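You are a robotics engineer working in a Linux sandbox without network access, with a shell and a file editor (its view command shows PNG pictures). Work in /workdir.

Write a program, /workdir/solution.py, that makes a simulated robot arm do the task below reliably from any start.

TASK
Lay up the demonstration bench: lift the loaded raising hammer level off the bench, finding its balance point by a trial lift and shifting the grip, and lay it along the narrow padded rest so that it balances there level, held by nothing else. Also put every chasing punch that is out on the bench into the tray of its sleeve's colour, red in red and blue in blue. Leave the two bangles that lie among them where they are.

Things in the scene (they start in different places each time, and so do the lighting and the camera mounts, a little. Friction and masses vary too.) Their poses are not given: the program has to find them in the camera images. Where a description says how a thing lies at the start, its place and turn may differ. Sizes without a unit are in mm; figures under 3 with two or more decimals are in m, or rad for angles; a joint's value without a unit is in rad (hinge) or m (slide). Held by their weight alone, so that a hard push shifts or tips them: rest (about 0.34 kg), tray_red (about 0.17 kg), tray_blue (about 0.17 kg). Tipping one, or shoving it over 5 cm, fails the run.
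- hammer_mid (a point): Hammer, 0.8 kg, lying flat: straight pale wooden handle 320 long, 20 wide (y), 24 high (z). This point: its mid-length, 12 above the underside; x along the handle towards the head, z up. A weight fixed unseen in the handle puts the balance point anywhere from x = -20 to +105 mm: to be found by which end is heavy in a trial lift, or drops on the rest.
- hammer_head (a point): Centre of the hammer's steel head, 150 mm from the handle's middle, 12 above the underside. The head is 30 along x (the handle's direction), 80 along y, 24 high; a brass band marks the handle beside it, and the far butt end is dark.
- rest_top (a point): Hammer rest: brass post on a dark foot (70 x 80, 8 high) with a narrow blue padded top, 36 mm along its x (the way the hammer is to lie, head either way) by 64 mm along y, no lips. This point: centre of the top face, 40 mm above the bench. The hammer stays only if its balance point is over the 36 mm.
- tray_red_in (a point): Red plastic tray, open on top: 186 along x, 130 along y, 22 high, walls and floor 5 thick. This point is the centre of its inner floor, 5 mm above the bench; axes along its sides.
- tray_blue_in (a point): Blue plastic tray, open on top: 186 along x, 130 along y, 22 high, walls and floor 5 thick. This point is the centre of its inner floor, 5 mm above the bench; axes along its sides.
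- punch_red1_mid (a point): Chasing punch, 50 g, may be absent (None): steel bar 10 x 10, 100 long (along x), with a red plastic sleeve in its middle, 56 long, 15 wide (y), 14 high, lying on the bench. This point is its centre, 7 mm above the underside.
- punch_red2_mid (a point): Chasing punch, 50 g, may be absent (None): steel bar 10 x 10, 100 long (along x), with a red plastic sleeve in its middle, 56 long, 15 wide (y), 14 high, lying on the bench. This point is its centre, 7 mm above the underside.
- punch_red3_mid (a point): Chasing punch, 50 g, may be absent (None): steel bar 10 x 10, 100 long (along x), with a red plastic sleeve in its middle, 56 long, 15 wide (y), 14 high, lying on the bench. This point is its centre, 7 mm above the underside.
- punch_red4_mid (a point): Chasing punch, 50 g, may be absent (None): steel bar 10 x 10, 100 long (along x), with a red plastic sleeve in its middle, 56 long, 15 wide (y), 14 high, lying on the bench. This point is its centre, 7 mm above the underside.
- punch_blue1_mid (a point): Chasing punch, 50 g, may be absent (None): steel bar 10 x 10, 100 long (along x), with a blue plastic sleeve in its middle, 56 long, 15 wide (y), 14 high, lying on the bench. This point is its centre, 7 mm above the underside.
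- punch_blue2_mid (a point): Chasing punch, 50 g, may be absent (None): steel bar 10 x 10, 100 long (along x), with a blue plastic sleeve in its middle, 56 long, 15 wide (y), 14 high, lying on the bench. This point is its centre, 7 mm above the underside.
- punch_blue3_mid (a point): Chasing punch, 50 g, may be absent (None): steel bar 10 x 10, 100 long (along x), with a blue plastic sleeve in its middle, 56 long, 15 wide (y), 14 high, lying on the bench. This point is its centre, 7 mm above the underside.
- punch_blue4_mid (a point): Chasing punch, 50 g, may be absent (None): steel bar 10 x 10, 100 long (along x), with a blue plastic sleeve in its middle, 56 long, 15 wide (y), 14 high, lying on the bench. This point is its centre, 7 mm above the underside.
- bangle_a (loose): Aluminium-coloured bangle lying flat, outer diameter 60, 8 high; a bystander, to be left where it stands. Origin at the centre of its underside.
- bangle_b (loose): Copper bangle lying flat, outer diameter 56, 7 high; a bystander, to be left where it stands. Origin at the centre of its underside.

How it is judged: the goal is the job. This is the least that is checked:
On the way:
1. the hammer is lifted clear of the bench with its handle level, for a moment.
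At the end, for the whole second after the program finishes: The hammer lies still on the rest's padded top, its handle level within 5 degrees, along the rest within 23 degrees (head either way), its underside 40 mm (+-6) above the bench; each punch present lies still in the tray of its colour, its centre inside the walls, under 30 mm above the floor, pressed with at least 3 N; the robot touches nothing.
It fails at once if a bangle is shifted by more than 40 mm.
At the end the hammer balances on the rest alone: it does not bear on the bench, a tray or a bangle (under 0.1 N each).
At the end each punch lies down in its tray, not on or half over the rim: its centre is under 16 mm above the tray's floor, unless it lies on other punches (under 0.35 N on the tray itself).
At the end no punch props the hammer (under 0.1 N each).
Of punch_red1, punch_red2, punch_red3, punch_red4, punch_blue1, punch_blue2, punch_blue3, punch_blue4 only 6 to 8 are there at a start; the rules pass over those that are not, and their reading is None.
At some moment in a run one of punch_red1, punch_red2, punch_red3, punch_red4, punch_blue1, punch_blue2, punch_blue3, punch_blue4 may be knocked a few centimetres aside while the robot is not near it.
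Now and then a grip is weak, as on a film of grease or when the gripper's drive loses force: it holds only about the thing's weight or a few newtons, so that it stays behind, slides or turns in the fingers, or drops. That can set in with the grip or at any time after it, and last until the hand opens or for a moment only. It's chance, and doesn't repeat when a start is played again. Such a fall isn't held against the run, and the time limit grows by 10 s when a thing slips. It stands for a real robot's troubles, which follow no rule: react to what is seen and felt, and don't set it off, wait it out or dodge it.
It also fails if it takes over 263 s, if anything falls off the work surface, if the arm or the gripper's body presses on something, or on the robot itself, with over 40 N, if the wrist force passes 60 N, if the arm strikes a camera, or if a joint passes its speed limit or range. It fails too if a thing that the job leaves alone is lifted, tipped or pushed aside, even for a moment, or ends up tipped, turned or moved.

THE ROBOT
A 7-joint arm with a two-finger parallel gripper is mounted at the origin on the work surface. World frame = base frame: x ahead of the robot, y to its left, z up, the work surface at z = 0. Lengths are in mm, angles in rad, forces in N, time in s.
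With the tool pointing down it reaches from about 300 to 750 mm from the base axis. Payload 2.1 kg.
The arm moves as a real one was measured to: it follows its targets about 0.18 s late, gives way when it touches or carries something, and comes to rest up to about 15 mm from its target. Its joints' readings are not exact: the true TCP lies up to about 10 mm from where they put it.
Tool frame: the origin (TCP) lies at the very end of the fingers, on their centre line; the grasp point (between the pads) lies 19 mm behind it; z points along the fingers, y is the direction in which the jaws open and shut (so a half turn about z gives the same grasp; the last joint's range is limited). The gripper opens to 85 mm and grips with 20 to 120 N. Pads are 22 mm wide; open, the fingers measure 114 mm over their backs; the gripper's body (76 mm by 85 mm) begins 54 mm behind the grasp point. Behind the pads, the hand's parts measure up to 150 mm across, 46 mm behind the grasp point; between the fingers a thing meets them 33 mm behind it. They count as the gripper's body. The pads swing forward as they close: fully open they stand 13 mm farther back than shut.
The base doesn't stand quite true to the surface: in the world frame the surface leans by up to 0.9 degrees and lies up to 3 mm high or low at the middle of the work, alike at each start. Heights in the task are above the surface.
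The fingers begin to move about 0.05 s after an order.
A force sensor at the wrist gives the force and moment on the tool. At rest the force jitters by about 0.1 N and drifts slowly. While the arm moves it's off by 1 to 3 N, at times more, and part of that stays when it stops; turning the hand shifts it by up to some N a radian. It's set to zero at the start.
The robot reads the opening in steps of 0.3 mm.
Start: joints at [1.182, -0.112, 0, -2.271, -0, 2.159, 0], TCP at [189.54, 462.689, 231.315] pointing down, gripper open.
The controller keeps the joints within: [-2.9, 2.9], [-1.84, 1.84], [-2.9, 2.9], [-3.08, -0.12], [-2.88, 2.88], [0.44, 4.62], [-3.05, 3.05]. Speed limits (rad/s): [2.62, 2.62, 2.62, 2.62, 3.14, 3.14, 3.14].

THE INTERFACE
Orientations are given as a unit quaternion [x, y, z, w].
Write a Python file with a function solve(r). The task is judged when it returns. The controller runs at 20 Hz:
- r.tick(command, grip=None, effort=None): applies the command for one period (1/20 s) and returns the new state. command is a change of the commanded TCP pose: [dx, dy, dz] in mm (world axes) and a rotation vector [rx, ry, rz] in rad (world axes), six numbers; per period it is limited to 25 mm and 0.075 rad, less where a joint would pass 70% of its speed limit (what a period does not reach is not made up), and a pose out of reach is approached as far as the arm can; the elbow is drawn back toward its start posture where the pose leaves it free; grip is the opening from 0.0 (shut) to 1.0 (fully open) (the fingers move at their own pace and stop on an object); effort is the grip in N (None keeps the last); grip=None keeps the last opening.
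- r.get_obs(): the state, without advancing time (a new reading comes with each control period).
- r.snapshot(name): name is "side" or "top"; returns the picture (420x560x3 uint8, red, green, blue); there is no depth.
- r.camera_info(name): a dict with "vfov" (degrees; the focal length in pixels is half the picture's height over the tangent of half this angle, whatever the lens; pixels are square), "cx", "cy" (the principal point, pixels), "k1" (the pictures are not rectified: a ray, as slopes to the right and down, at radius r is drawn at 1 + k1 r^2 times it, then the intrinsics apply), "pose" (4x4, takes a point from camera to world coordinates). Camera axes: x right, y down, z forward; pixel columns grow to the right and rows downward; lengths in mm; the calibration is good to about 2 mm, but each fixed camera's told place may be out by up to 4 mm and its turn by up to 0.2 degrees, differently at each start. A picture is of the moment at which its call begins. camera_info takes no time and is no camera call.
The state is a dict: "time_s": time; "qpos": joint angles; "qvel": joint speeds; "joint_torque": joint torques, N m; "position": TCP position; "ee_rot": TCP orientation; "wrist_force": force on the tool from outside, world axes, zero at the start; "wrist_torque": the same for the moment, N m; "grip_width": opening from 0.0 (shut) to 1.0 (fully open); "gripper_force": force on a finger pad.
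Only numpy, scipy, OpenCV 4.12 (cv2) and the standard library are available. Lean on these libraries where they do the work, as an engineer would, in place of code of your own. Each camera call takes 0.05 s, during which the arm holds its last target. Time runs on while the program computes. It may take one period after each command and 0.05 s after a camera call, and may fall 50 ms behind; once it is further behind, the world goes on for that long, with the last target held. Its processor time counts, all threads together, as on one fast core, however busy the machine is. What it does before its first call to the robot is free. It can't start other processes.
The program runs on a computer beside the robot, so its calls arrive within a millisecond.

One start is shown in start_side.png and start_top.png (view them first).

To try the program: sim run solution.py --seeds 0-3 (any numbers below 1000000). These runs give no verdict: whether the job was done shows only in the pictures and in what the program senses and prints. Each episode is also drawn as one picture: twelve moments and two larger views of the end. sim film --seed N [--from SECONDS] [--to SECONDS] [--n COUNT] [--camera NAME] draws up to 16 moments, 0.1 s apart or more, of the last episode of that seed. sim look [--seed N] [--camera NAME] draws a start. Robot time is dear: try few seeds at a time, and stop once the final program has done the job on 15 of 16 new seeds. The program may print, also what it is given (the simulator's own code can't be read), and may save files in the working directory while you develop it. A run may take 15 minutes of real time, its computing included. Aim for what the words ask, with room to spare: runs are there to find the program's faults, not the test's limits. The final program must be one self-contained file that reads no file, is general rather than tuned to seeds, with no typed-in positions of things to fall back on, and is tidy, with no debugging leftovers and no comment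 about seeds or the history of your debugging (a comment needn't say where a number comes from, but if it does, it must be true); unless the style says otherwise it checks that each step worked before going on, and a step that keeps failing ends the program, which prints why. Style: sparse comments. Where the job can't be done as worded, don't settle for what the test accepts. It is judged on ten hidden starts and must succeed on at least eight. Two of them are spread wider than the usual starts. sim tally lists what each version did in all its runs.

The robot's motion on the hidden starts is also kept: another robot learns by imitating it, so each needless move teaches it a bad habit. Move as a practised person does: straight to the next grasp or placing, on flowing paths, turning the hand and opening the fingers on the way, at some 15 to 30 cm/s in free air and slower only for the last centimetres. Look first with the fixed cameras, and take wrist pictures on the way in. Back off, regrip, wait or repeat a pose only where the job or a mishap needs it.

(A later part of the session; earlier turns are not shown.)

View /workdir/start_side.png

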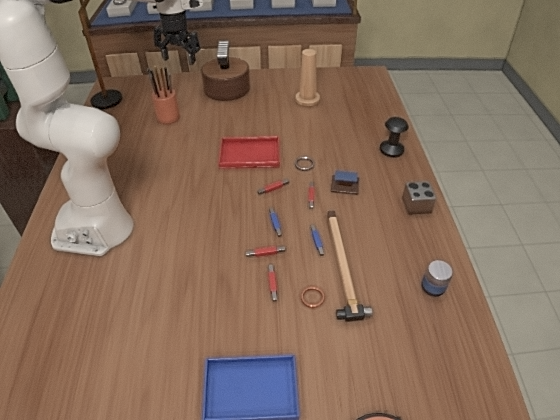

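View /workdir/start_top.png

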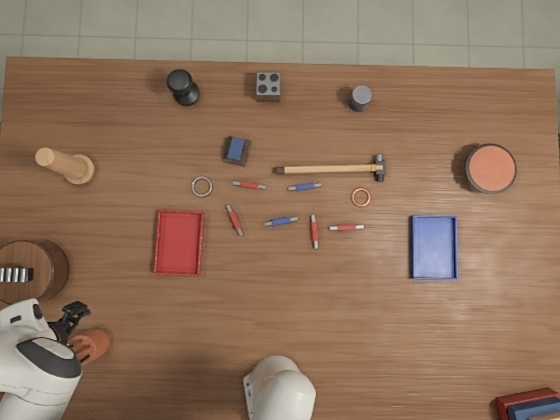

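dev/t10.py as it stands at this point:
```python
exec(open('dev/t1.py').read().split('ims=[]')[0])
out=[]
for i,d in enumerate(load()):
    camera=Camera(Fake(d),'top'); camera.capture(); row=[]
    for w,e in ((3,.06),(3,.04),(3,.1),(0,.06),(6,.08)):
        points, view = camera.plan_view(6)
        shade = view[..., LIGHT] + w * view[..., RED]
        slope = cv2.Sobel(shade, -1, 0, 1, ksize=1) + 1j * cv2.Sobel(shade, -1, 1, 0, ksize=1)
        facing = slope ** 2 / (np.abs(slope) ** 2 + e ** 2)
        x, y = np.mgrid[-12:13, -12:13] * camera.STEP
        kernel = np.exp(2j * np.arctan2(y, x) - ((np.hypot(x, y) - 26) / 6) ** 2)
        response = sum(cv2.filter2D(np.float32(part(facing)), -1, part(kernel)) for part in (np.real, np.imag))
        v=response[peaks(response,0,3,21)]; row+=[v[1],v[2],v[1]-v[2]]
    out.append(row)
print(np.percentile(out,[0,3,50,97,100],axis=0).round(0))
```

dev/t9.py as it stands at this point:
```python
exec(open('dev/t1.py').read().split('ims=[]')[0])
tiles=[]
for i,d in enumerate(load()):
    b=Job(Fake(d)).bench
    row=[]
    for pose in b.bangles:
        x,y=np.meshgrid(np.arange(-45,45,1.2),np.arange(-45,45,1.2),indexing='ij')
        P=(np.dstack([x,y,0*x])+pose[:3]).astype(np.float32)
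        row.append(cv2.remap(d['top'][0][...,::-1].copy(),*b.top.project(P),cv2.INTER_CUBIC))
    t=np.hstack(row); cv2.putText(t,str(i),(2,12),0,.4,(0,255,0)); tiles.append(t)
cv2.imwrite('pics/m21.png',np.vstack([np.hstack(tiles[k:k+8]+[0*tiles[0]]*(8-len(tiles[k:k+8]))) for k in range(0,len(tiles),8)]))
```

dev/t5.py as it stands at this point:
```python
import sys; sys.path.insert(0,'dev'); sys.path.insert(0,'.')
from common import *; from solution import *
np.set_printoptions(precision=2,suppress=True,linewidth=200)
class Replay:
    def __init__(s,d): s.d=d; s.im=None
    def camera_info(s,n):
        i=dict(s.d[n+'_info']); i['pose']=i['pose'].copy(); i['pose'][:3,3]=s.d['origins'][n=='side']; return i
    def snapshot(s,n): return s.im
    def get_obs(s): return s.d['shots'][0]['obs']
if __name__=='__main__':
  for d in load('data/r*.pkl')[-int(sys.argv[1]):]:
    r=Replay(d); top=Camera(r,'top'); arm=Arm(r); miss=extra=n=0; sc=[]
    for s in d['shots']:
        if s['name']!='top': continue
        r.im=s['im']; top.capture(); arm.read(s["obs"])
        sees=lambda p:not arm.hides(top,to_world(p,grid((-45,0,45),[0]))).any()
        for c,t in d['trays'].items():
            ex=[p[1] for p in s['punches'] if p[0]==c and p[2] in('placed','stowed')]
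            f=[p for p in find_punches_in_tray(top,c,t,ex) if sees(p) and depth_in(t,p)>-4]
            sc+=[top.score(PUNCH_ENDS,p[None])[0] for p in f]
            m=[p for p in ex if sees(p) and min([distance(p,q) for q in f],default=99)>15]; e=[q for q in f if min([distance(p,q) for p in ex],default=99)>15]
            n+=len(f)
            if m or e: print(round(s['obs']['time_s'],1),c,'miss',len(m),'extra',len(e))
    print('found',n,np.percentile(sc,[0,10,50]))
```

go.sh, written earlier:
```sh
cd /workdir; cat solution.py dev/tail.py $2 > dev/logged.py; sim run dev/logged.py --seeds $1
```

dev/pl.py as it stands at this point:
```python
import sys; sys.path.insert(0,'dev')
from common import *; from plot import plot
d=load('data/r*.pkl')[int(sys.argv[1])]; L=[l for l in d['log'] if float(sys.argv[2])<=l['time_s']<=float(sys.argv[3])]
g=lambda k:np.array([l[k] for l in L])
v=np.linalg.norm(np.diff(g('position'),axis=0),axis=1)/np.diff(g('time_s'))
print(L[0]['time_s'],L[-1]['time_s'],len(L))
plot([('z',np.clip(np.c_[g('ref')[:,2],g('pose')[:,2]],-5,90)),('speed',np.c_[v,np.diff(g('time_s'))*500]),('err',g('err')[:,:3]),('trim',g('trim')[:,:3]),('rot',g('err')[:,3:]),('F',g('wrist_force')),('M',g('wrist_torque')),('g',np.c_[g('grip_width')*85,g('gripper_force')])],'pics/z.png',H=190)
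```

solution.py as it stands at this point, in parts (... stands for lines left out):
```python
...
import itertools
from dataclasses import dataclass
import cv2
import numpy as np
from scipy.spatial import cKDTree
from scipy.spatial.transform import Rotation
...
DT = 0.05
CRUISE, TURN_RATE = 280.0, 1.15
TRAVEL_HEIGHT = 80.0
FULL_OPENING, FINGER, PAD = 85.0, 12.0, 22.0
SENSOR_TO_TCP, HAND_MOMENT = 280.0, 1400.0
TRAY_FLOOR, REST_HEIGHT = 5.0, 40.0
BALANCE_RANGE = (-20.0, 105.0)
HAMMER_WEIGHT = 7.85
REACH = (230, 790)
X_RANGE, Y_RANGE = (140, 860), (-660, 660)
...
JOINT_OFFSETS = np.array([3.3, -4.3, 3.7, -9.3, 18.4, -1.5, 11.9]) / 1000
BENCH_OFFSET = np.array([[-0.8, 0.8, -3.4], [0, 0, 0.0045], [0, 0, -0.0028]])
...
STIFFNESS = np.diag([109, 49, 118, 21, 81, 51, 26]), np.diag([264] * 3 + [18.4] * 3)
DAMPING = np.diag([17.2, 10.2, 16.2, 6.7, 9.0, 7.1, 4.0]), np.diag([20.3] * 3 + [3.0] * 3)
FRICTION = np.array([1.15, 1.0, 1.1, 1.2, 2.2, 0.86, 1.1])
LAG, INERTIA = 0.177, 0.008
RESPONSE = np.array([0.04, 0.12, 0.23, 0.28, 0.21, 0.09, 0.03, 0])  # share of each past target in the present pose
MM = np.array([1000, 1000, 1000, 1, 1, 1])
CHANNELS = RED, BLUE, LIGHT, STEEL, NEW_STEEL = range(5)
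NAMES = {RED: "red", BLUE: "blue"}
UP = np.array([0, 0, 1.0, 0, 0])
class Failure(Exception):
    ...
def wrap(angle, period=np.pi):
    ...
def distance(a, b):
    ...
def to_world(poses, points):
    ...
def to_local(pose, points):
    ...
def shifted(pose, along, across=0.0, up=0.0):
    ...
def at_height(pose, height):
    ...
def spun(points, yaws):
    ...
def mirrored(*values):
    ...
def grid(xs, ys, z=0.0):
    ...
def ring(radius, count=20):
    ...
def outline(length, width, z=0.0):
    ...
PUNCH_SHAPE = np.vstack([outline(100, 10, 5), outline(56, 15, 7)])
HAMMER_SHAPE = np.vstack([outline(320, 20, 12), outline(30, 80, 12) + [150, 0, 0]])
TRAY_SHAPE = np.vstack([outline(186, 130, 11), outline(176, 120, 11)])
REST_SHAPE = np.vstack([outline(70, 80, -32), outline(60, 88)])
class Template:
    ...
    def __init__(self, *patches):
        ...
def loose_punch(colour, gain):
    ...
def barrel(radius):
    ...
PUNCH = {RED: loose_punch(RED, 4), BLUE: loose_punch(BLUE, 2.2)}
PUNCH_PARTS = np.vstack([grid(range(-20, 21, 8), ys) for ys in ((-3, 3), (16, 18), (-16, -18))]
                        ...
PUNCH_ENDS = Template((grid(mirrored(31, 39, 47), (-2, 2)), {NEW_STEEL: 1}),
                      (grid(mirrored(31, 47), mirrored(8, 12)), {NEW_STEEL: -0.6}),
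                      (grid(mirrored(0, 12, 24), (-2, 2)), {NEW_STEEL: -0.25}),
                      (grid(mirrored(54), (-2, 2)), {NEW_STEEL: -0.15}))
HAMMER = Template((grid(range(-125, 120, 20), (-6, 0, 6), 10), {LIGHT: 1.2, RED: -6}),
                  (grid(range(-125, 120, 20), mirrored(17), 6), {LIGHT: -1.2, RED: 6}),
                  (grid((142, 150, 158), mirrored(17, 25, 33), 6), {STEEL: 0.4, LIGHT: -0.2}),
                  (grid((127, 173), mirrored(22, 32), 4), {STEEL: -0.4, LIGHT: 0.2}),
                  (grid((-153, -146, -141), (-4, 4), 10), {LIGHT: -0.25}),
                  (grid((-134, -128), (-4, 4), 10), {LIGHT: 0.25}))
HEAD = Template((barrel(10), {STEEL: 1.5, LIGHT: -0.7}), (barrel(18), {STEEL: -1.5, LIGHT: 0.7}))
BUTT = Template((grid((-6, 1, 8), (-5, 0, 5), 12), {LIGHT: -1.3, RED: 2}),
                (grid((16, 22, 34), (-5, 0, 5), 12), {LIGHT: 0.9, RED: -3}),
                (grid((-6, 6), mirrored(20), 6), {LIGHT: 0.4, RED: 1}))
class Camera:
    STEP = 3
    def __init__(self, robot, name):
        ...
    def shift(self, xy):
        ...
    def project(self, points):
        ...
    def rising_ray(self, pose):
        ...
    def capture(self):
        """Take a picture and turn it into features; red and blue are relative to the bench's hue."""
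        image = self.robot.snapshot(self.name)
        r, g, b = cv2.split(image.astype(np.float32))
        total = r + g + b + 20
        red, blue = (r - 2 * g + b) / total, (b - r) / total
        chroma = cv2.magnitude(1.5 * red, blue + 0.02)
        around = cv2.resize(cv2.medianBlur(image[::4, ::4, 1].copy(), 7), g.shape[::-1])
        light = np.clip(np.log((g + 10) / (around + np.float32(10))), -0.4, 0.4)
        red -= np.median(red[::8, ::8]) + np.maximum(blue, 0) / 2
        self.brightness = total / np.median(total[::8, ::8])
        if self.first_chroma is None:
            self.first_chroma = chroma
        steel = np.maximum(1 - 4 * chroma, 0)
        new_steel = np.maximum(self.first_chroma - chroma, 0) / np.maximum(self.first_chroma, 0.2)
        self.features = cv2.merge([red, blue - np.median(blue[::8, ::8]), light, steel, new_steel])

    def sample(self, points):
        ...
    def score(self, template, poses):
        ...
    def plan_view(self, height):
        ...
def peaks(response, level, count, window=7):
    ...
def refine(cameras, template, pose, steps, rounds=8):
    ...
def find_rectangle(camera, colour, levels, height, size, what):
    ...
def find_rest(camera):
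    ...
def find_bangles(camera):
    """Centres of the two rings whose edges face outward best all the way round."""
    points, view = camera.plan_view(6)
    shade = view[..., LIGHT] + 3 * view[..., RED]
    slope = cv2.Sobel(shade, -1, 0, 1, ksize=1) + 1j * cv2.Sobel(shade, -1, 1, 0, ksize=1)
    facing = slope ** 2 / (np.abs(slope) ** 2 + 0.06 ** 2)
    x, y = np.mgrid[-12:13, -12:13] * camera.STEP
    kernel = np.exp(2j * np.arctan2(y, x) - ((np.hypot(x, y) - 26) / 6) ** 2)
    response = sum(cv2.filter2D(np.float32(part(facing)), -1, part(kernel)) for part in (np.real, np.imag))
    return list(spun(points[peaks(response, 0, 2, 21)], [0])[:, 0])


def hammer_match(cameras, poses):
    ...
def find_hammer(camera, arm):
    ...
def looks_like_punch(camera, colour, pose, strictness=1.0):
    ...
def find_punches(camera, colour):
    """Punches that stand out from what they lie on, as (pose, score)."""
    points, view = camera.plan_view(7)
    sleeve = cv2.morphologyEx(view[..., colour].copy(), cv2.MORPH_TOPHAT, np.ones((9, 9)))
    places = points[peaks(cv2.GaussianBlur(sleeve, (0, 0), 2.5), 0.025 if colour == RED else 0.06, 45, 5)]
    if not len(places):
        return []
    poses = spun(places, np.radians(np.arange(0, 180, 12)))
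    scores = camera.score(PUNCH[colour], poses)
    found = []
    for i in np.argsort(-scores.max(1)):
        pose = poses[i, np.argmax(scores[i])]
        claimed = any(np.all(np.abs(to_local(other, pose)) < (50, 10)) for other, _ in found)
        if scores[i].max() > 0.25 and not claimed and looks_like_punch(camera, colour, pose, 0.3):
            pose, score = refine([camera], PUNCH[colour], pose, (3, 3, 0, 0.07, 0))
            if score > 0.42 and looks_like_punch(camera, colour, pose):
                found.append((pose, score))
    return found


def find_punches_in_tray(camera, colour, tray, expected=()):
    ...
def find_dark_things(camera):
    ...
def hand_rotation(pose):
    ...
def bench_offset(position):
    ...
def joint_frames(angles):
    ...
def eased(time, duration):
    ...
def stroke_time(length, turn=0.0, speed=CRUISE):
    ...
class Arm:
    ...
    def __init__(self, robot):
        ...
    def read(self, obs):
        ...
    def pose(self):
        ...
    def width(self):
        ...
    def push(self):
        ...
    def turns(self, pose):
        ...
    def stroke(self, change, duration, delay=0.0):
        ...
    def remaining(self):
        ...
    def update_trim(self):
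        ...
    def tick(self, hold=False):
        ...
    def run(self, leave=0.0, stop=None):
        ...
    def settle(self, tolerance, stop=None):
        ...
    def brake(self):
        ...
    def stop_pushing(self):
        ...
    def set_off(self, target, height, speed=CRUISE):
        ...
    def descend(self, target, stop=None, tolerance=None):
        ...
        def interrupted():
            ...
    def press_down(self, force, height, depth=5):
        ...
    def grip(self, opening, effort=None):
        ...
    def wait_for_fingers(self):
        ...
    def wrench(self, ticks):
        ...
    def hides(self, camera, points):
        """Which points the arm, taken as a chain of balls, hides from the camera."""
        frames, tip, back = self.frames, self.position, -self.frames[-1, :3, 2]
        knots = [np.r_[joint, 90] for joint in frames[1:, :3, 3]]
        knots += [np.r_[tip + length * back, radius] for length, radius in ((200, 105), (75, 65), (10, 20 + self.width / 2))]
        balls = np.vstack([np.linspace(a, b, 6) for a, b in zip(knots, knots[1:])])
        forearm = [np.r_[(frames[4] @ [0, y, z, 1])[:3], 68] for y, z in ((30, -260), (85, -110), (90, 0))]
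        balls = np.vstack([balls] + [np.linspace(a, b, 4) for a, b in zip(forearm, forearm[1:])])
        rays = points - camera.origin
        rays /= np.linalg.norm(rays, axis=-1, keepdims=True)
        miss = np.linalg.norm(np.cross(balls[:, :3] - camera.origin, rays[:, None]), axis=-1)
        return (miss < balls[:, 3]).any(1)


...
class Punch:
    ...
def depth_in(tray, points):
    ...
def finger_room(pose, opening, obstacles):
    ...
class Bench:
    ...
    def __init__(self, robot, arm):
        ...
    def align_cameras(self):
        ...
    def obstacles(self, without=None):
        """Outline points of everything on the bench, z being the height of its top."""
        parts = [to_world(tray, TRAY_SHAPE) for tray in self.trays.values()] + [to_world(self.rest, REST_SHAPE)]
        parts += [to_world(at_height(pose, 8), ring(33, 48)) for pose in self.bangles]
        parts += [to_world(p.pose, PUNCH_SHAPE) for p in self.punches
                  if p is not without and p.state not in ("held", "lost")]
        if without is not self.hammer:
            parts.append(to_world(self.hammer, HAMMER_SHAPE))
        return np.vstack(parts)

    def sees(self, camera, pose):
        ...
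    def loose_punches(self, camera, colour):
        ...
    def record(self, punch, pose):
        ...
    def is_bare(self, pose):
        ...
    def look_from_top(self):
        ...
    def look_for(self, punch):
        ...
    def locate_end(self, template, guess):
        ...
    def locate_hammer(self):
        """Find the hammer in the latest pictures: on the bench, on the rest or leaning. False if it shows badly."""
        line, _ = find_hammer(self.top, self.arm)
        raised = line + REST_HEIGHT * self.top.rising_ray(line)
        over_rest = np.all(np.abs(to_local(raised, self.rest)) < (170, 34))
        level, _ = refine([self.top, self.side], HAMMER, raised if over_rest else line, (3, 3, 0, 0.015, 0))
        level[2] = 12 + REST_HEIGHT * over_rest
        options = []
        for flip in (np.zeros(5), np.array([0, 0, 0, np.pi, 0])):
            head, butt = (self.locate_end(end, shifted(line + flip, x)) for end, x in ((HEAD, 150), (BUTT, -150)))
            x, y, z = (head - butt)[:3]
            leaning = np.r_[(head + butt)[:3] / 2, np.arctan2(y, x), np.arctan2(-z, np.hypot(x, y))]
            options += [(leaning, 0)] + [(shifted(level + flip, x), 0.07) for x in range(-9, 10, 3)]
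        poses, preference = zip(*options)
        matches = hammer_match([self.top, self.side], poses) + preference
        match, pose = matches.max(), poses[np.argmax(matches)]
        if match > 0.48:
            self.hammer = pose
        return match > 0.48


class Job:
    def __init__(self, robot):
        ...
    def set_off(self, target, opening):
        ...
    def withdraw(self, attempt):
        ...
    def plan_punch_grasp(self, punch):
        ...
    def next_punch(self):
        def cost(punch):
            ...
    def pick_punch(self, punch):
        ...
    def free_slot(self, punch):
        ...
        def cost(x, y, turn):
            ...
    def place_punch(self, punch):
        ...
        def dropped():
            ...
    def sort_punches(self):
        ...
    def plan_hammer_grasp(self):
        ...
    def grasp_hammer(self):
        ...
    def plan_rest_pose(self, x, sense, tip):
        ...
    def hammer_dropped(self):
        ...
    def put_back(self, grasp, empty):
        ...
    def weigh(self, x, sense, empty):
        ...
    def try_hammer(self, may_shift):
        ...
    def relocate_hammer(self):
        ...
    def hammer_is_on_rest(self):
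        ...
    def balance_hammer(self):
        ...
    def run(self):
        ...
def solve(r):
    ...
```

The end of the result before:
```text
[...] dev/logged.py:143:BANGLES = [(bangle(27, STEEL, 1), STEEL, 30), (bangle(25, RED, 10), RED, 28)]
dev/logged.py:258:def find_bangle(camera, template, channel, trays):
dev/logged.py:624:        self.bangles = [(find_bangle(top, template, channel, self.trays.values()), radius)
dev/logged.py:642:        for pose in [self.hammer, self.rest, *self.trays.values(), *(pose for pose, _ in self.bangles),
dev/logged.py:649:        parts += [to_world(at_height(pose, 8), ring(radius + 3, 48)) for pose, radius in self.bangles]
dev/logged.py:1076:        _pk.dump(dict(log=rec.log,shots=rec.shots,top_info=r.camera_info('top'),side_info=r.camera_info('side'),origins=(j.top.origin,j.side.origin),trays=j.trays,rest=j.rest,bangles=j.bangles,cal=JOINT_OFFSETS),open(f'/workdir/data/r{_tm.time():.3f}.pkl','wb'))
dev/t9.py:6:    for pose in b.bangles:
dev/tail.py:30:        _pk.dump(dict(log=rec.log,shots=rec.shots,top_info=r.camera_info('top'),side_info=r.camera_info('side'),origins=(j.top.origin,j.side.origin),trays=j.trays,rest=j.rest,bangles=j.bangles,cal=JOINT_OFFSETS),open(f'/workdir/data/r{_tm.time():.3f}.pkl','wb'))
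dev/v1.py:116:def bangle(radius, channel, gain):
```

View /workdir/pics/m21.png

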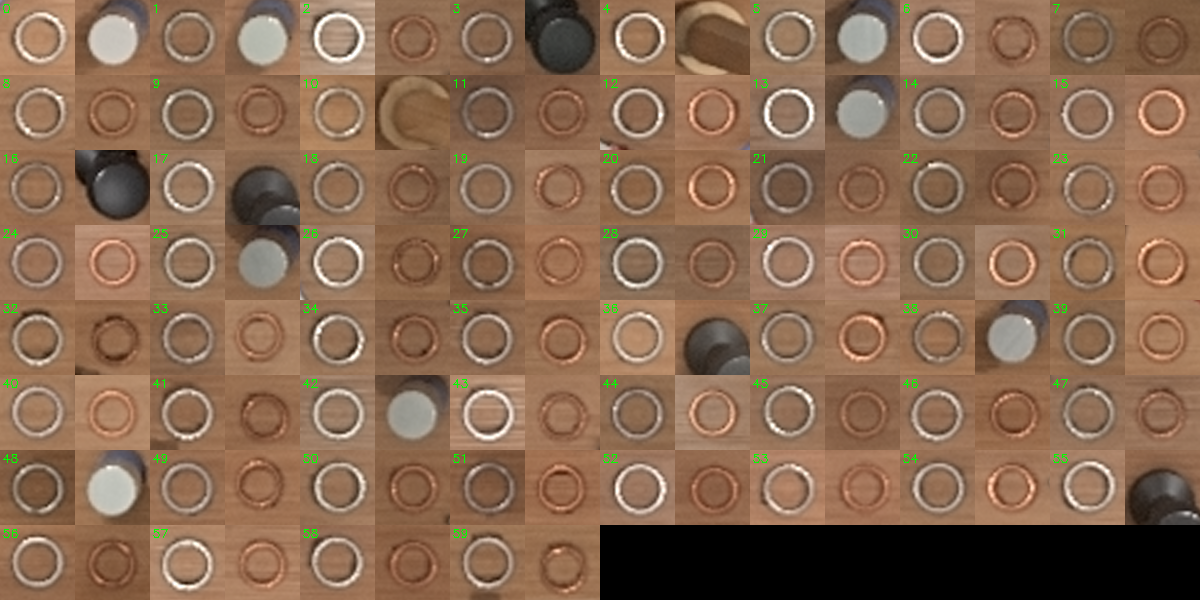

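```bash
cd /workdir; python3 - <<'E'
s=open('solution.py').read()
s=s.replace('''    """Centres of the two rings whose edges face outward best all the way round."""''','''    """The two best rings: edges that face outward all the way round, and the same surface inside and outside."""''')
s=s.replace('''    shade = view[..., LIGHT] + 3 * view[..., RED]
''','''    shade = view[..., LIGHT] + view[..., RED]
''').replace("+ 0.06 ** 2)","+ 0.05 ** 2)")
s=s.replace('''    return list(spun(points[peaks(response, 0, 2, 21)], [0])[:, 0])
''','''    cells = peaks(response, 0, 12, 21)
    poses = spun(points[cells], [0])[:, 0]
    inside, outside = (np.median(camera.sample(to_world(poses, ring(radius))), 1) for radius in (12, 44))
    scores = response[cells] - 150 * np.abs(inside - outside).sum(1)
    return list(poses[np.argsort(-scores)[:2]])
''')
open('solution.py','w').write(s)
E
cat > dev/t10.py <<'E'
exec(open('dev/t1.py').read().split('ims=[]')[0])
import inspect,solution as S
src=inspect.getsource(S.find_bangles).replace("return list(poses[np.argsort(-scores)[:2]])","return np.sort(scores)[::-1][:3]")
exec(src)
out=[]
for i,d in enumerate(load()):
    camera=Camera(Fake(d),'top'); camera.capture(); v=find_bangles(camera); out.append([*v,v[1]-v[2]])
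print(np.percentile(out,[0,3,50,97,100],axis=0).round(0))
E
OMP_NUM_THREADS=1 python3 dev/t10.py;OMP_NUM_THREADS=1 python3 dev/t9.py
```

View /workdir/pics/m21.png

```text
[[105.  68.  18.  14.]
 [109.  74.  30.  18.]
 [135. 100.  45.  53.]
 [145. 132.  66.  88.]
 [148. 135.  70. 102.]]
```

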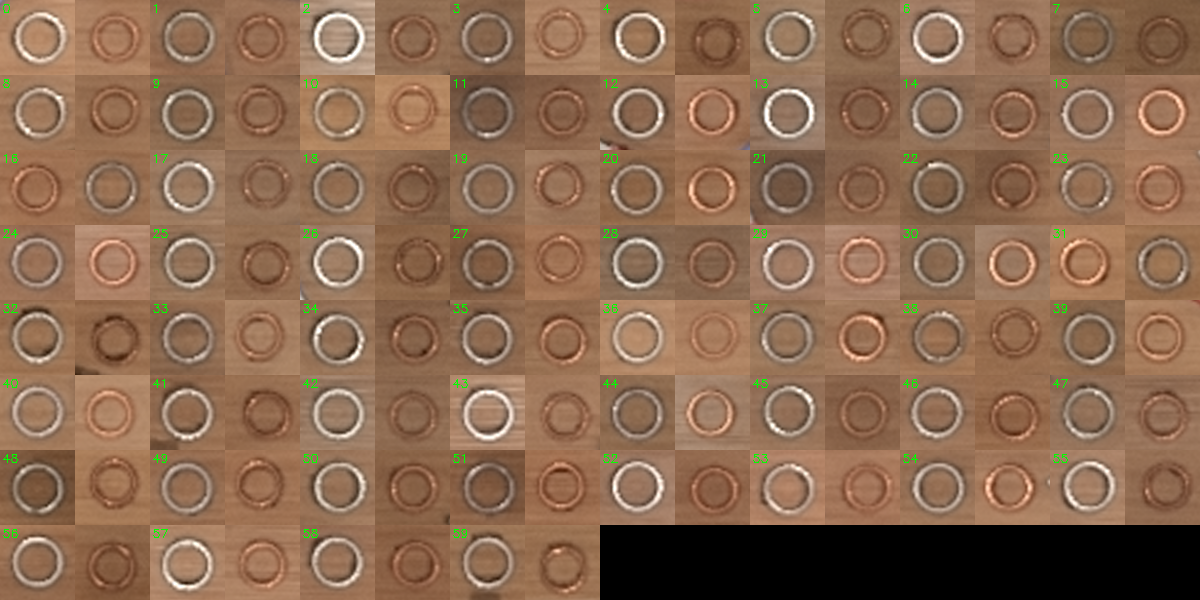

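```bash
cd /workdir; sed -i 's/ring(33, 48)/ring(34, 48)/; s/match > 0.48/match > 0.44/' solution.py; OMP_NUM_THREADS=1 python3 dev/t8.py; cat dev/t7.py; OMP_NUM_THREADS=1 python3 dev/t7.py 8; awk 'length>120{print FILENAME": "FNR": "length}' solution.py; python3 -m pyflakes solution.py; cat dev/go.sh dev/tail.py dev/end.py
```

View /workdir/pics/m20.png

```text
n score strict ham match dyaw z room shx shy restx resty trayx trayy hamr
[[  6.     0.59   1.4    0.81   0.48   0.    12.     7.08  -5.29  -4.23 555.58  34.1  295.25 333.22   0.29]
 [  6.     0.62   1.48   0.92   0.53   0.    12.     7.64  -3.76  -3.54 569.32  48.1  296.97 345.56   0.29]
 [  7.     0.7    1.6    1.24   0.72   0.    12.    11.    -0.14  -0.01 655.11 164.18 370.45 418.21   0.34]
 [  8.     0.78   1.7    1.41   0.84   0.02  12.    12.     3.18   3.62 694.06 264.   476.48 466.08   0.52]
 [  8.     0.81   1.7    1.43   0.85   0.02  12.    12.     5.63   5.   700.83 271.32 517.22 470.7    0.58]]
[6, 8, 8, 6, 7, 7, 6, 8, 6, 7, 8, 8, 8, 6, 8, 8, 6, 7, 8, 6, 8, 7, 6, 7, 8, 7, 8, 7, 6, 8, 8, 8, 7, 6, 8, 7, 6, 6, 6, 7, 7, 6, 7, 6, 8, 8, 8, 7, 6, 7, 6, 8, 8, 8, 8, 8, 7, 6, 7, 6]
from t5 import *
import time
exec(open('dev/t1.py').read().split('class Fake')[1].join(['class Fake','']).split('ims=[]')[0])
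if len(sys.argv)<2:
  for i,d in enumerate(load()):
    b=Job(Fake(d)).bench; h=b.hammer.copy(); ok=b.locate_hammer(); print("start",i,ok,(b.hammer-h)[:3],wrap(b.hammer[3]-h[3],2*np.pi).round(2))
for d in load('data/r*.pkl')[-int(sys.argv[1] if len(sys.argv)>1 else 6):]:
    r=Replay(d); arm=Arm(r); b=Bench.__new__(Bench); b.arm=arm; b.rest=d["rest"]; b.side=Camera(r,'side'); b.top=Camera(r,'top'); S=d['shots'][2:-2]
    for s,t in zip(S,S[1:]):
        if s['name']=='top' and t['name']=='side' and s['i']==t['i']:
            arm.read(s['obs']); r.im=s['im']; b.top.capture(); r.im=t['im']; b.side.capture(); t0=time.time(); ok=b.locate_hammer(); print(round(s['obs']['time_s']),ok,b.hammer,round(time.time()-t0,2))
    print()
55 True [ 597.61 -141.59   52.      4.86    0.  ] 0.2

62 True [ 654.49 -147.24   52.      4.49    0.  ] 0.18

70 True [633.63 155.67  52.     4.61   0.  ] 0.2

62 True [691.33  46.75  52.     1.66   0.  ] 0.19

68 True [687.76 -52.07  12.     1.75   0.  ] 0.19
78 True [654.72 232.82  56.06   1.73   0.24] 0.17
87 True [650.08 234.24  52.01   1.73   0.23] 0.17
91 True [651.82 235.24  52.5    1.75   0.23] 0.19
96 True [653.28 235.84  51.88   1.76   0.24] 0.2
101 True [651.76 234.68  52.78   1.75   0.23] 0.18
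106 True [654.52 236.14  50.66   1.76   0.24] 0.17
110 True [652.56 233.47  57.15   1.75   0.21] 0.16
115 True [655.49 235.79  55.22   1.76   0.21] 0.16

65 True [596.24 133.1   12.     1.79   0.  ] 0.17
74 True [597.87 -81.4   49.62   1.71   0.19] 0.2
82 True [ 610.5  -153.47   49.06    1.71   -0.23] 0.23
91 True [599.68 -79.    50.68   1.71   0.19] 0.22
99 True [ 610.05 -154.02   48.48    1.71   -0.23] 0.18
107 True [599.33 -81.38  50.09   1.72   0.2 ] 0.19
116 True [ 610.38 -154.22   47.44    1.7    -0.22] 0.16
120 True [ 611.82 -155.09   47.57    1.7    -0.22] 0.16
128 True [599.61 -79.2   49.5    1.72   0.19] 0.18

67 True [638.59  70.46  52.     4.61   0.  ] 0.19

71 True [665.54  98.49  38.72   1.73  -0.18] 0.19
81 True [657.55 233.51  57.1    1.72   0.24] 0.17
90 True [658.98 198.23  52.     1.71   0.  ] 0.19

solution.py: 588: 125
cd /workdir; cat solution.py dev/tail.py $2 > dev/logged.py; sim run dev/logged.py --seeds $1

import pickle as _pk, time as _tm, os as _os, traceback as _tb
_solve=solve
_J=[]
_init=Job.__init__
def _ji(self,robot):
    _J.append(self); _init(self,robot)
Job.__init__=_ji
class _Rec:
    def __init__(s,r): s.r=r; s.log=[]; s.shots=[]; s.ev=[]
    def get_obs(s): return s.r.get_obs()
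    def camera_info(s,n): return s.r.camera_info(n)
    def snapshot(s,n):
        o=s.r.get_obs(); im=s.r.snapshot(n); j=getattr(_J[-1],'bench',None)
        s.shots.append(dict(name=n,obs=o,im=im,i=len(s.log),hammer=getattr(j,'hammer',np.zeros(5)).copy(),punches=[(p.colour,p.pose.copy(),p.state) for p in getattr(j,'punches',[])])); return im
    def tick(s,c,grip=None,effort=None):
        o=s.r.tick(c,grip=grip,effort=effort); a=_J[-1].arm
        s.log.append(dict(o,c=c,g=grip,ref=a.reference.copy(),trim=a.trim.copy(),err=a.error.copy(),pose=a.pose)); return o
_print=print
def print(*a): _print(f'[{_J[-1].arm.obs["time_s"]:.1f}]',*a)
def solve(r):
    np.set_printoptions(precision=2,suppress=True,linewidth=200)
    rec=_Rec(r)
    try: _solve(rec)
    except Exception as e: _print(_tb.format_exc())
    finally:
        j=_J[-1].bench; _print([(p.colour,p.state,p.tries) for p in j.punches],'balance',round(_J[-1].balance),'hammer',j.hammer,'on pad',to_local(j.rest,shifted(j.hammer,_J[-1].balance)))
        try: rec.snapshot('top'); rec.snapshot('side')
        except BaseException: pass
        _pk.dump(dict(log=rec.log,shots=rec.shots,top_info=r.camera_info('top'),side_info=r.camera_info('side'),origins=(j.top.origin,j.side.origin),trays=j.trays,rest=j.rest,bangles=j.bangles,cal=JOINT_OFFSETS),open(f'/workdir/data/r{_tm.time():.3f}.pkl','wb'))
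import sys; sys.path.insert(0,'dev')
from common import *
rows=[]
for d in load('data/r*.pkl')[-int(sys.argv[1]):]:
    a,b=d['shots'][-2:]
    rows.append(np.hstack([cv2.resize(a['im'][70:330,90:490,::-1],None,fx=2.4,fy=2.4,interpolation=cv2.INTER_CUBIC),cv2.resize(b['im'][100:360,130:470,::-1],None,fx=2.4,fy=2.4,interpolation=cv2.INTER_CUBIC)]))
im=np.vstack(rows)
if len(rows)>3:
    if len(rows)%2: rows.append(rows[0]*0)
    im=cv2.resize(np.vstack([np.hstack(rows[i:i+2]) for i in range(0,len(rows),2)]),None,fx=.55,fy=.55,interpolation=cv2.INTER_AREA)
cv2.imwrite('pics/y.png',im)
```

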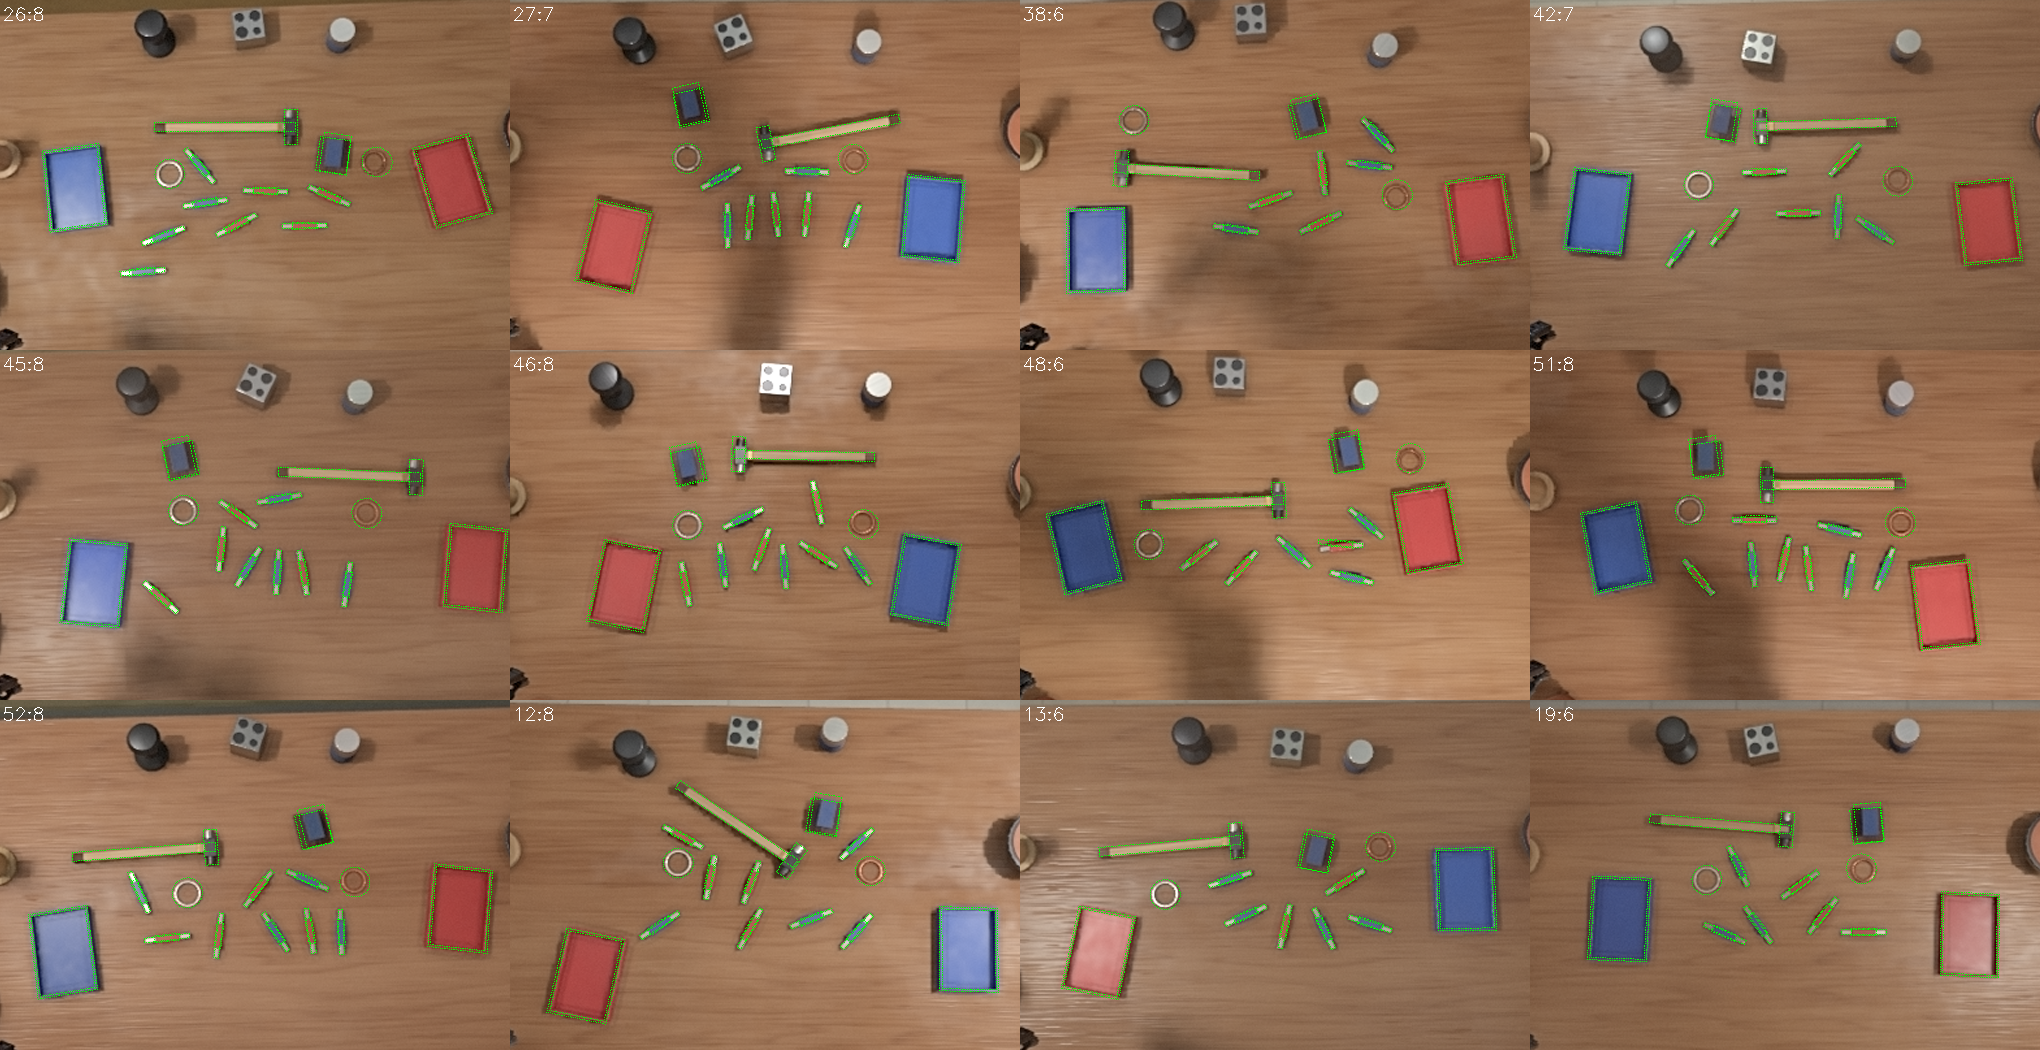

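```bash
cd /workdir; cat > dev/t11.py <<'E'
from t5 import *
exec(open('dev/t1.py').read().split('class Fake')[1].join(['class Fake','']).split('ims=[]')[0])
for i,d in enumerate(load()):
    b=Job(Fake(d)).bench
    for p in b.punches:
        q,s=refine([b.top],PUNCH[p.colour],p.pose,(2,2,0,.07,0),12)
        if abs(q[3]-p.pose[3])>.05 or distance(q,p.pose)>2.5: print(i,(q-p.pose),s-b.top.score(PUNCH[p.colour],p.pose[None]))
n=0
for k,d in enumerate(load('data/r*.pkl')[-14:]):
    r=Replay(d); arm=Arm(r); b=Bench.__new__(Bench); b.arm=arm; b.rest=d["rest"]; b.trays=d['trays']; b.top=Camera(r,'top'); b.top.origin=d['origins'][0]
    r.im=d['shots'][0]['im']; b.top.capture(); S=d['shots'][2:-1]
    for s,t in zip(S,S[1:]):
        if s['name']!='top': continue
        arm.read(s['obs']); r.im=s['im']; b.top.capture(); b.hammer=s.get('hammer',np.zeros(5)); n+=1
        for c in NAMES:
            for pose in b.loose_punches(b.top,c):
                if min(distance(pose,p) for cc,p,_ in s['punches']+t['punches'] if cc==c)>20: print('extra',k,round(s['obs']['time_s'],1),c,pose)
print(n)
E
OMP_NUM_THREADS=1 python3 dev/t11.py
```

```text
extra 11 20.0 0 [230.6  662.78   7.     1.77   0.  ]
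extra 11 21.3 0 [230.6  662.75   7.     1.77   0.  ]
extra 11 42.0 0 [233.19 660.     7.     1.79   0.  ]
extra 11 44.0 0 [233.   659.96   7.     1.79   0.  ]
389
```

```bash
cd /workdir; cat > dev/t12.py <<'E'
exec(open('dev/t1.py').read().split('ims=[]')[0])
d=load()[48]; b=Job(Fake(d)).bench; T=[]
for p in b.punches:
    col=[]
    for n,c in (('top',b.top),('side',b.side)):
        P=to_world(p.pose,grid(np.arange(-70,70,.5),np.arange(-30,30,.5))).reshape(280,120,3).astype(np.float32)
        im=cv2.remap(d[n][0][...,::-1].copy(),*c.project(P),cv2.INTER_CUBIC); cv2.rectangle(im,(45,40),(75,240),(0,255,0)); col.append(im)
    T.append(np.vstack(col))
cv2.imwrite('pics/z.png',np.hstack(T))
E
OMP_NUM_THREADS=1 python3 dev/t12.py
```

View /workdir/pics/z.png

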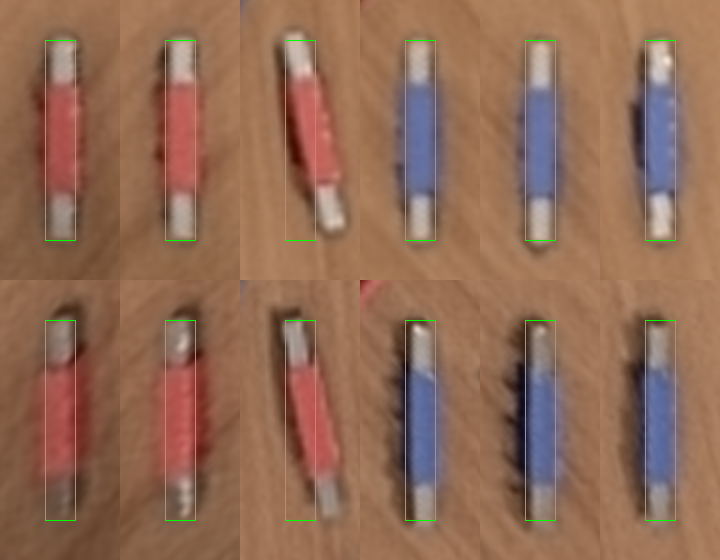

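```bash
cd /workdir; cp solution.py dev/before.py; python3 - <<'E'
s=open('solution.py').read()
old="""            pose, score = refine([camera], PUNCH[colour], pose, (3, 3, 0, 0.07, 0))
"""
new="""            nearby = spun(to_world(pose, grid((-5, 0, 5), range(-8, 9, 4))), pose[3] + 0.12 * np.arange(-2, 3))
            pose = nearby.reshape(-1, 5)[np.argmax(camera.score(PUNCH[colour], nearby))]
            pose, score = refine([camera], PUNCH[colour], pose, (2, 2, 0, 0.06, 0), 7)
"""
assert old in s
s=s.replace(old,new)
s=s.replace("""        knots += [np.r_[tip + length * back, radius] for length, radius in ((200, 105), (75, 65), (10, 20 + self.width / 2))]
""","""        hand = (200, 105), (75, 65), (10, 20 + self.width / 2)
        knots += [np.r_[tip + length * back, radius] for length, radius in hand]
""")
open('solution.py','w').write(s)
E
cat > dev/t13.py <<'E'
exec(open('dev/t1.py').read().split('ims=[]')[0])
import before
G=[]
for i,d in enumerate(load()):
    b=Job(Fake(d)).bench; a=before.Job(Fake(d)).bench
    if len(a.punches)!=len(b.punches): print('count',i)
    for p in b.punches:
        q=min(a.punches,key=lambda q:distance(q.pose,p.pose)).pose
        if distance(q,p.pose)>2.5 or abs(wrap(q[3]-p.pose[3]))>.05: print(i,to_local(p.pose,q),wrap(q[3]-p.pose[3]),b.top.score(PUNCH[p.colour],np.array([q,p.pose])))
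        s,_=refine([b.side],PUNCH[p.colour],p.pose,(3,3,0,.08,0),10); G.append([*np.abs(to_local(p.pose,s)),abs(s[3]-p.pose[3])])
print(np.percentile(G,[50,95,99,100],axis=0))
E
OMP_NUM_THREADS=1 python3 dev/t13.py;OMP_NUM_THREADS=1 python3 dev/t8.py
```

```text
36 [ 3.02 -0.55] -0.005308800000000113 [0.7 0.7]
48 [ 2.61 -5.12] -0.1905011200000002 [0.59 0.74]
[[ 1.24  1.    0.01]
 [ 3.95  8.13  0.21]
 [ 5.44 10.66  0.25]
 [ 6.35 12.19  0.29]]
n score strict ham match dyaw z room shx shy restx resty trayx trayy hamr
[[  6.     0.62   1.4    0.81   0.48   0.    12.     7.19  -5.33  -4.23 555.59  34.1  295.43 333.29   0.31]
 [  6.     0.63   1.4    0.92   0.53   0.    12.     7.82  -3.73  -3.48 569.45  48.12 297.07 345.63   0.32]
 [  7.     0.71   1.6    1.24   0.72   0.    12.    11.    -0.07  -0.02 655.06 163.83 370.47 418.19   0.38]
 [  8.     0.79   1.7    1.41   0.84   0.01  12.    12.     3.16   3.57 694.05 264.   476.47 466.08   0.64]
 [  8.     0.81   1.7    1.43   0.85   0.02  12.39  12.     5.57   4.93 700.64 271.08 517.55 470.74   0.83]]
[6, 8, 8, 6, 7, 7, 6, 8, 6, 7, 8, 8, 8, 6, 8, 8, 6, 7, 8, 6, 8, 7, 6, 7, 8, 7, 8, 7, 6, 8, 8, 8, 7, 6, 8, 7, 6, 6, 6, 7, 7, 6, 7, 6, 8, 8, 8, 7, 6, 7, 6, 8, 8, 8, 8, 8, 7, 6, 7, 6]
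```

```bash
cd /workdir; cat > dev/t14.py <<'E'
exec(open('dev/t1.py').read().split('ims=[]')[0])
T=[];G=[]
for i,d in enumerate(load()):
    b=Job(Fake(d)).bench
    seen={c:[q for q,_ in find_punches(b.side,c)] for c in NAMES}
    for p in b.punches:
        s=min(seen[p.colour],key=lambda q:distance(q,p.pose),default=np.zeros(5))
        if distance(s,p.pose)>30: G.append([p.colour,np.nan,np.nan,np.nan]); continue
        G.append([p.colour,*np.abs(to_local(p.pose,s)),abs(wrap(s[3]-p.pose[3]))])
        if distance(s,p.pose)>7:
            col=[]
            for n,c,q in (('top',b.top,p.pose),('side',b.side,s)):
                P=to_world(q,grid(np.arange(-70,70,.5),np.arange(-30,30,.5))).reshape(280,120,3).astype(np.float32)
                im=cv2.remap(d[n][0][...,::-1].copy(),*c.project(P),cv2.INTER_CUBIC); cv2.rectangle(im,(45,40),(75,240),(0,255,0)); col.append(im)
            T.append(np.vstack(col))
G=np.array(G)
for c in NAMES: g=G[G[:,0]==c,1:]; print(c,len(g),np.isnan(g[:,0]).sum(),np.nanpercentile(g,[50,90,97,100],axis=0).T)
print(len(T))
if T: cv2.imwrite('pics/z.png',np.hstack(T[:14]))
E
OMP_NUM_THREADS=1 python3 dev/t14.py
```

View /workdir/pics/z.png

```text
0 208 13 [[ 1.59  3.84  5.39  9.64]
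 [ 2.65  9.63 10.61 13.89]
 [ 0.02  0.25  0.27  0.3 ]]
1 217 11 [[1.17 3.35 4.69 6.25]
 [0.66 1.66 2.63 6.79]
 [0.02 0.03 0.05 0.25]]
68
```

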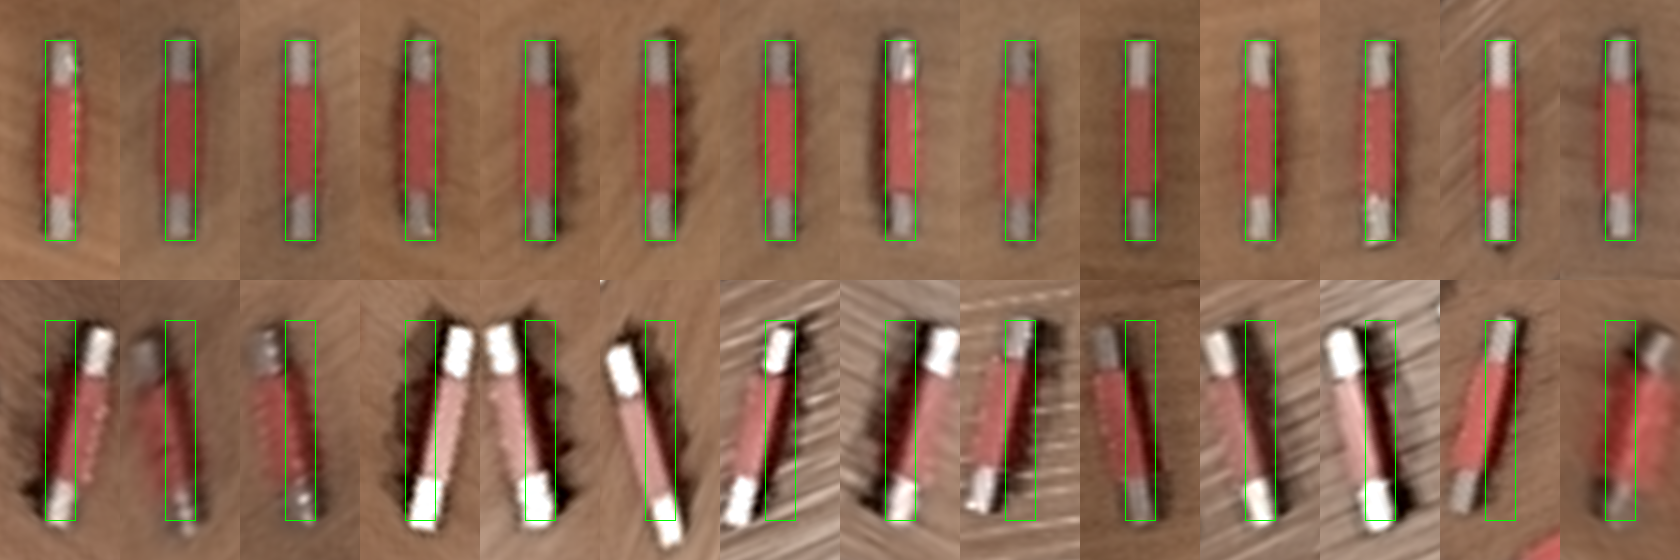

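```bash
cd /workdir; cp solution.py dev/before.py; for v in "np.minimum(red, 0.2)" "np.minimum(red, 0.25 * self.brightness ** 2)" "np.minimum(red, 0.2 * np.minimum(self.brightness, 1))" "np.minimum(red, 0.3 * np.minimum(self.brightness, 0.8))"; do python3 - "$v" <<'E'
import sys
s=open('dev/before.py').read()
s=s.replace("""        if self.first_chroma is None:""","        red = "+sys.argv[1]+"\n        if self.first_chroma is None:")
open('solution.py','w').write(s)
E
echo $v; OMP_NUM_THREADS=1 python3 dev/t14.py; done
```

```text
np.minimum(red, 0.2)
0 208 33 [[ 1.26  3.11  4.69  9.73]
 [ 1.26  8.86 10.25 12.28]
 [ 0.01  0.26  0.28  0.34]]
1 217 10 [[1.17 3.3  4.41 6.64]
 [0.58 1.79 2.41 7.67]
 [0.02 0.03 0.05 0.25]]
36
np.minimum(red, 0.25 data dev pics solution.py start_side.png start_top.png self.brightness data dev pics solution.py start_side.png start_top.png 2)
0 208 22 [[0.85 2.69 3.51 4.2 ]
 [0.85 2.5  3.23 3.76]
 [0.01 0.03 0.04 0.07]]
1 217 11 [[1.07 3.2  4.1  5.37]
 [0.58 2.02 2.89 8.94]
 [0.02 0.03 0.05 0.26]]
1
np.minimum(red, 0.2 data dev pics solution.py start_side.png start_top.png np.minimum(self.brightness, 1))
0 208 41 [[0.9  2.59 3.45 4.61]
 [0.87 2.41 3.02 3.67]
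 [0.01 0.03 0.04 0.06]]
1 217 11 [[ 0.94  3.21  4.12  6.45]
 [ 0.59  2.18  2.86 10.38]
 [ 0.01  0.03  0.05  0.25]]
1
np.minimum(red, 0.3 data dev pics solution.py start_side.png start_top.png np.minimum(self.brightness, 0.8))
0 208 49 [[ 0.98  3.06  4.09 10.53]
 [ 0.89  2.58  3.87 10.87]
 [ 0.01  0.03  0.05  0.28]]
1 217 11 [[ 1.06  3.21  4.53  7.01]
 [ 0.65  1.94  2.74 10.08]
 [ 0.01  0.03  0.05  0.25]]
5
```

```bash
cd /workdir; set -f; for v in "np.minimum(red, 0.32 * self.brightness ** 2)" "np.minimum(red, 0.4 * self.brightness ** 2)" "np.minimum(red, 0.28 * self.brightness ** 2)"; do python3 - "$v" <<'E'
import sys
s=open('dev/before.py').read()
s=s.replace("""        if self.first_chroma is None:""","        red = "+sys.argv[1]+"  # dark flanks would look reddest\n        if self.first_chroma is None:")
open('solution.py','w').write(s)
E
echo $v; OMP_NUM_THREADS=1 python3 dev/t14.py; done;  OMP_NUM_THREADS=1 python3 dev/t8.py; OMP_NUM_THREADS=1 python3 dev/t13.py
```

```text
np.minimum(red, 0.32 * self.brightness ** 2)
0 208 25 [[0.94 2.8  3.79 4.84]
 [0.93 2.51 3.41 4.83]
 [0.01 0.03 0.04 0.05]]
1 217 11 [[1.01 3.35 4.27 5.55]
 [0.61 2.09 2.78 9.52]
 [0.02 0.03 0.05 0.26]]
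1
np.minimum(red, 0.4 * self.brightness ** 2)
0 208 33 [[0.98 2.71 3.79 5.35]
 [1.01 2.59 3.55 5.08]
 [0.01 0.03 0.03 0.06]]
1 217 11 [[1.   3.28 4.35 6.54]
 [0.62 1.99 2.69 9.63]
 [0.01 0.03 0.05 0.25]]
1
np.minimum(red, 0.28 * self.brightness ** 2)
0 208 23 [[0.81 2.75 3.72 4.63]
 [0.84 2.45 3.38 4.43]
 [0.01 0.03 0.04 0.06]]
1 217 11 [[1.11 3.22 4.35 5.33]
 [0.72 2.01 2.79 9.23]
 [0.02 0.03 0.05 0.25]]
1
n score strict ham match dyaw z room shx shy restx resty trayx trayy hamr
[[  6.     0.62   1.4    0.81   0.5    0.    12.     7.03  -5.47  -3.86 555.69  34.75 294.95 333.32   0.27]
 [  6.     0.63   1.4    0.92   0.53   0.    12.     7.43  -3.41  -3.42 569.42  48.08 295.68 348.77   0.27]
 [  7.     0.71   1.6    1.23   0.71   0.    12.    11.     0.04   0.33 655.43 163.3  370.53 416.85   0.31]
 [  8.     0.8    1.7    1.41   0.84   0.01  12.    12.     3.28   4.27 694.28 264.16 477.32 464.91   0.43]
 [  8.     0.81   1.7    1.43   0.85   0.01  12.96  12.     5.72   4.9  700.75 271.18 517.84 466.64   0.53]]
[6, 8, 8, 6, 7, 7, 6, 8, 6, 7, 8, 8, 8, 6, 8, 8, 6, 7, 8, 6, 8, 7, 6, 7, 8, 7, 8, 7, 6, 8, 8, 8, 7, 6, 8, 7, 6, 6, 6, 7, 7, 6, 7, 6, 8, 8, 8, 7, 6, 7, 6, 8, 8, 8, 8, 8, 7, 6, 7, 6]
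6 [0.84 2.36] 0.012387839999999706 [0.74 0.76]
12 [-2.82 -1.91] -0.006143999999999927 [0.79 0.83]
12 [-1.18 -2.47] -0.0037824000000004077 [0.78 0.83]
14 [-0.05  3.46] 0.008755200000000185 [0.77 0.81]
31 [-1.44 -2.35] -0.014438399999999962 [0.77 0.78]
32 [-0.74  3.01] 0.02154239999999996 [0.83 0.88]
34 [-2.17  3.02] 0.039955199999999635 [0.68 0.77]
48 [-1.42 -2.36] -0.0034657502393193873 [0.76 0.81]
49 [-2.1  -1.54] 0.010560000000000125 [0.7  0.74]
51 [-1.1  -4.73] -0.0021275102393194523 [0.7 0.9]
54 [0.15 2.71] 0.01186559999999992 [0.73 0.85]
54 [-1.88 -2.13] -0.012825600000000659 [0.71 0.77]
[[1.01 0.81 0.01]
 [3.6  2.94 0.04]
 [4.79 3.89 0.05]
 [5.47 4.46 0.08]]
```

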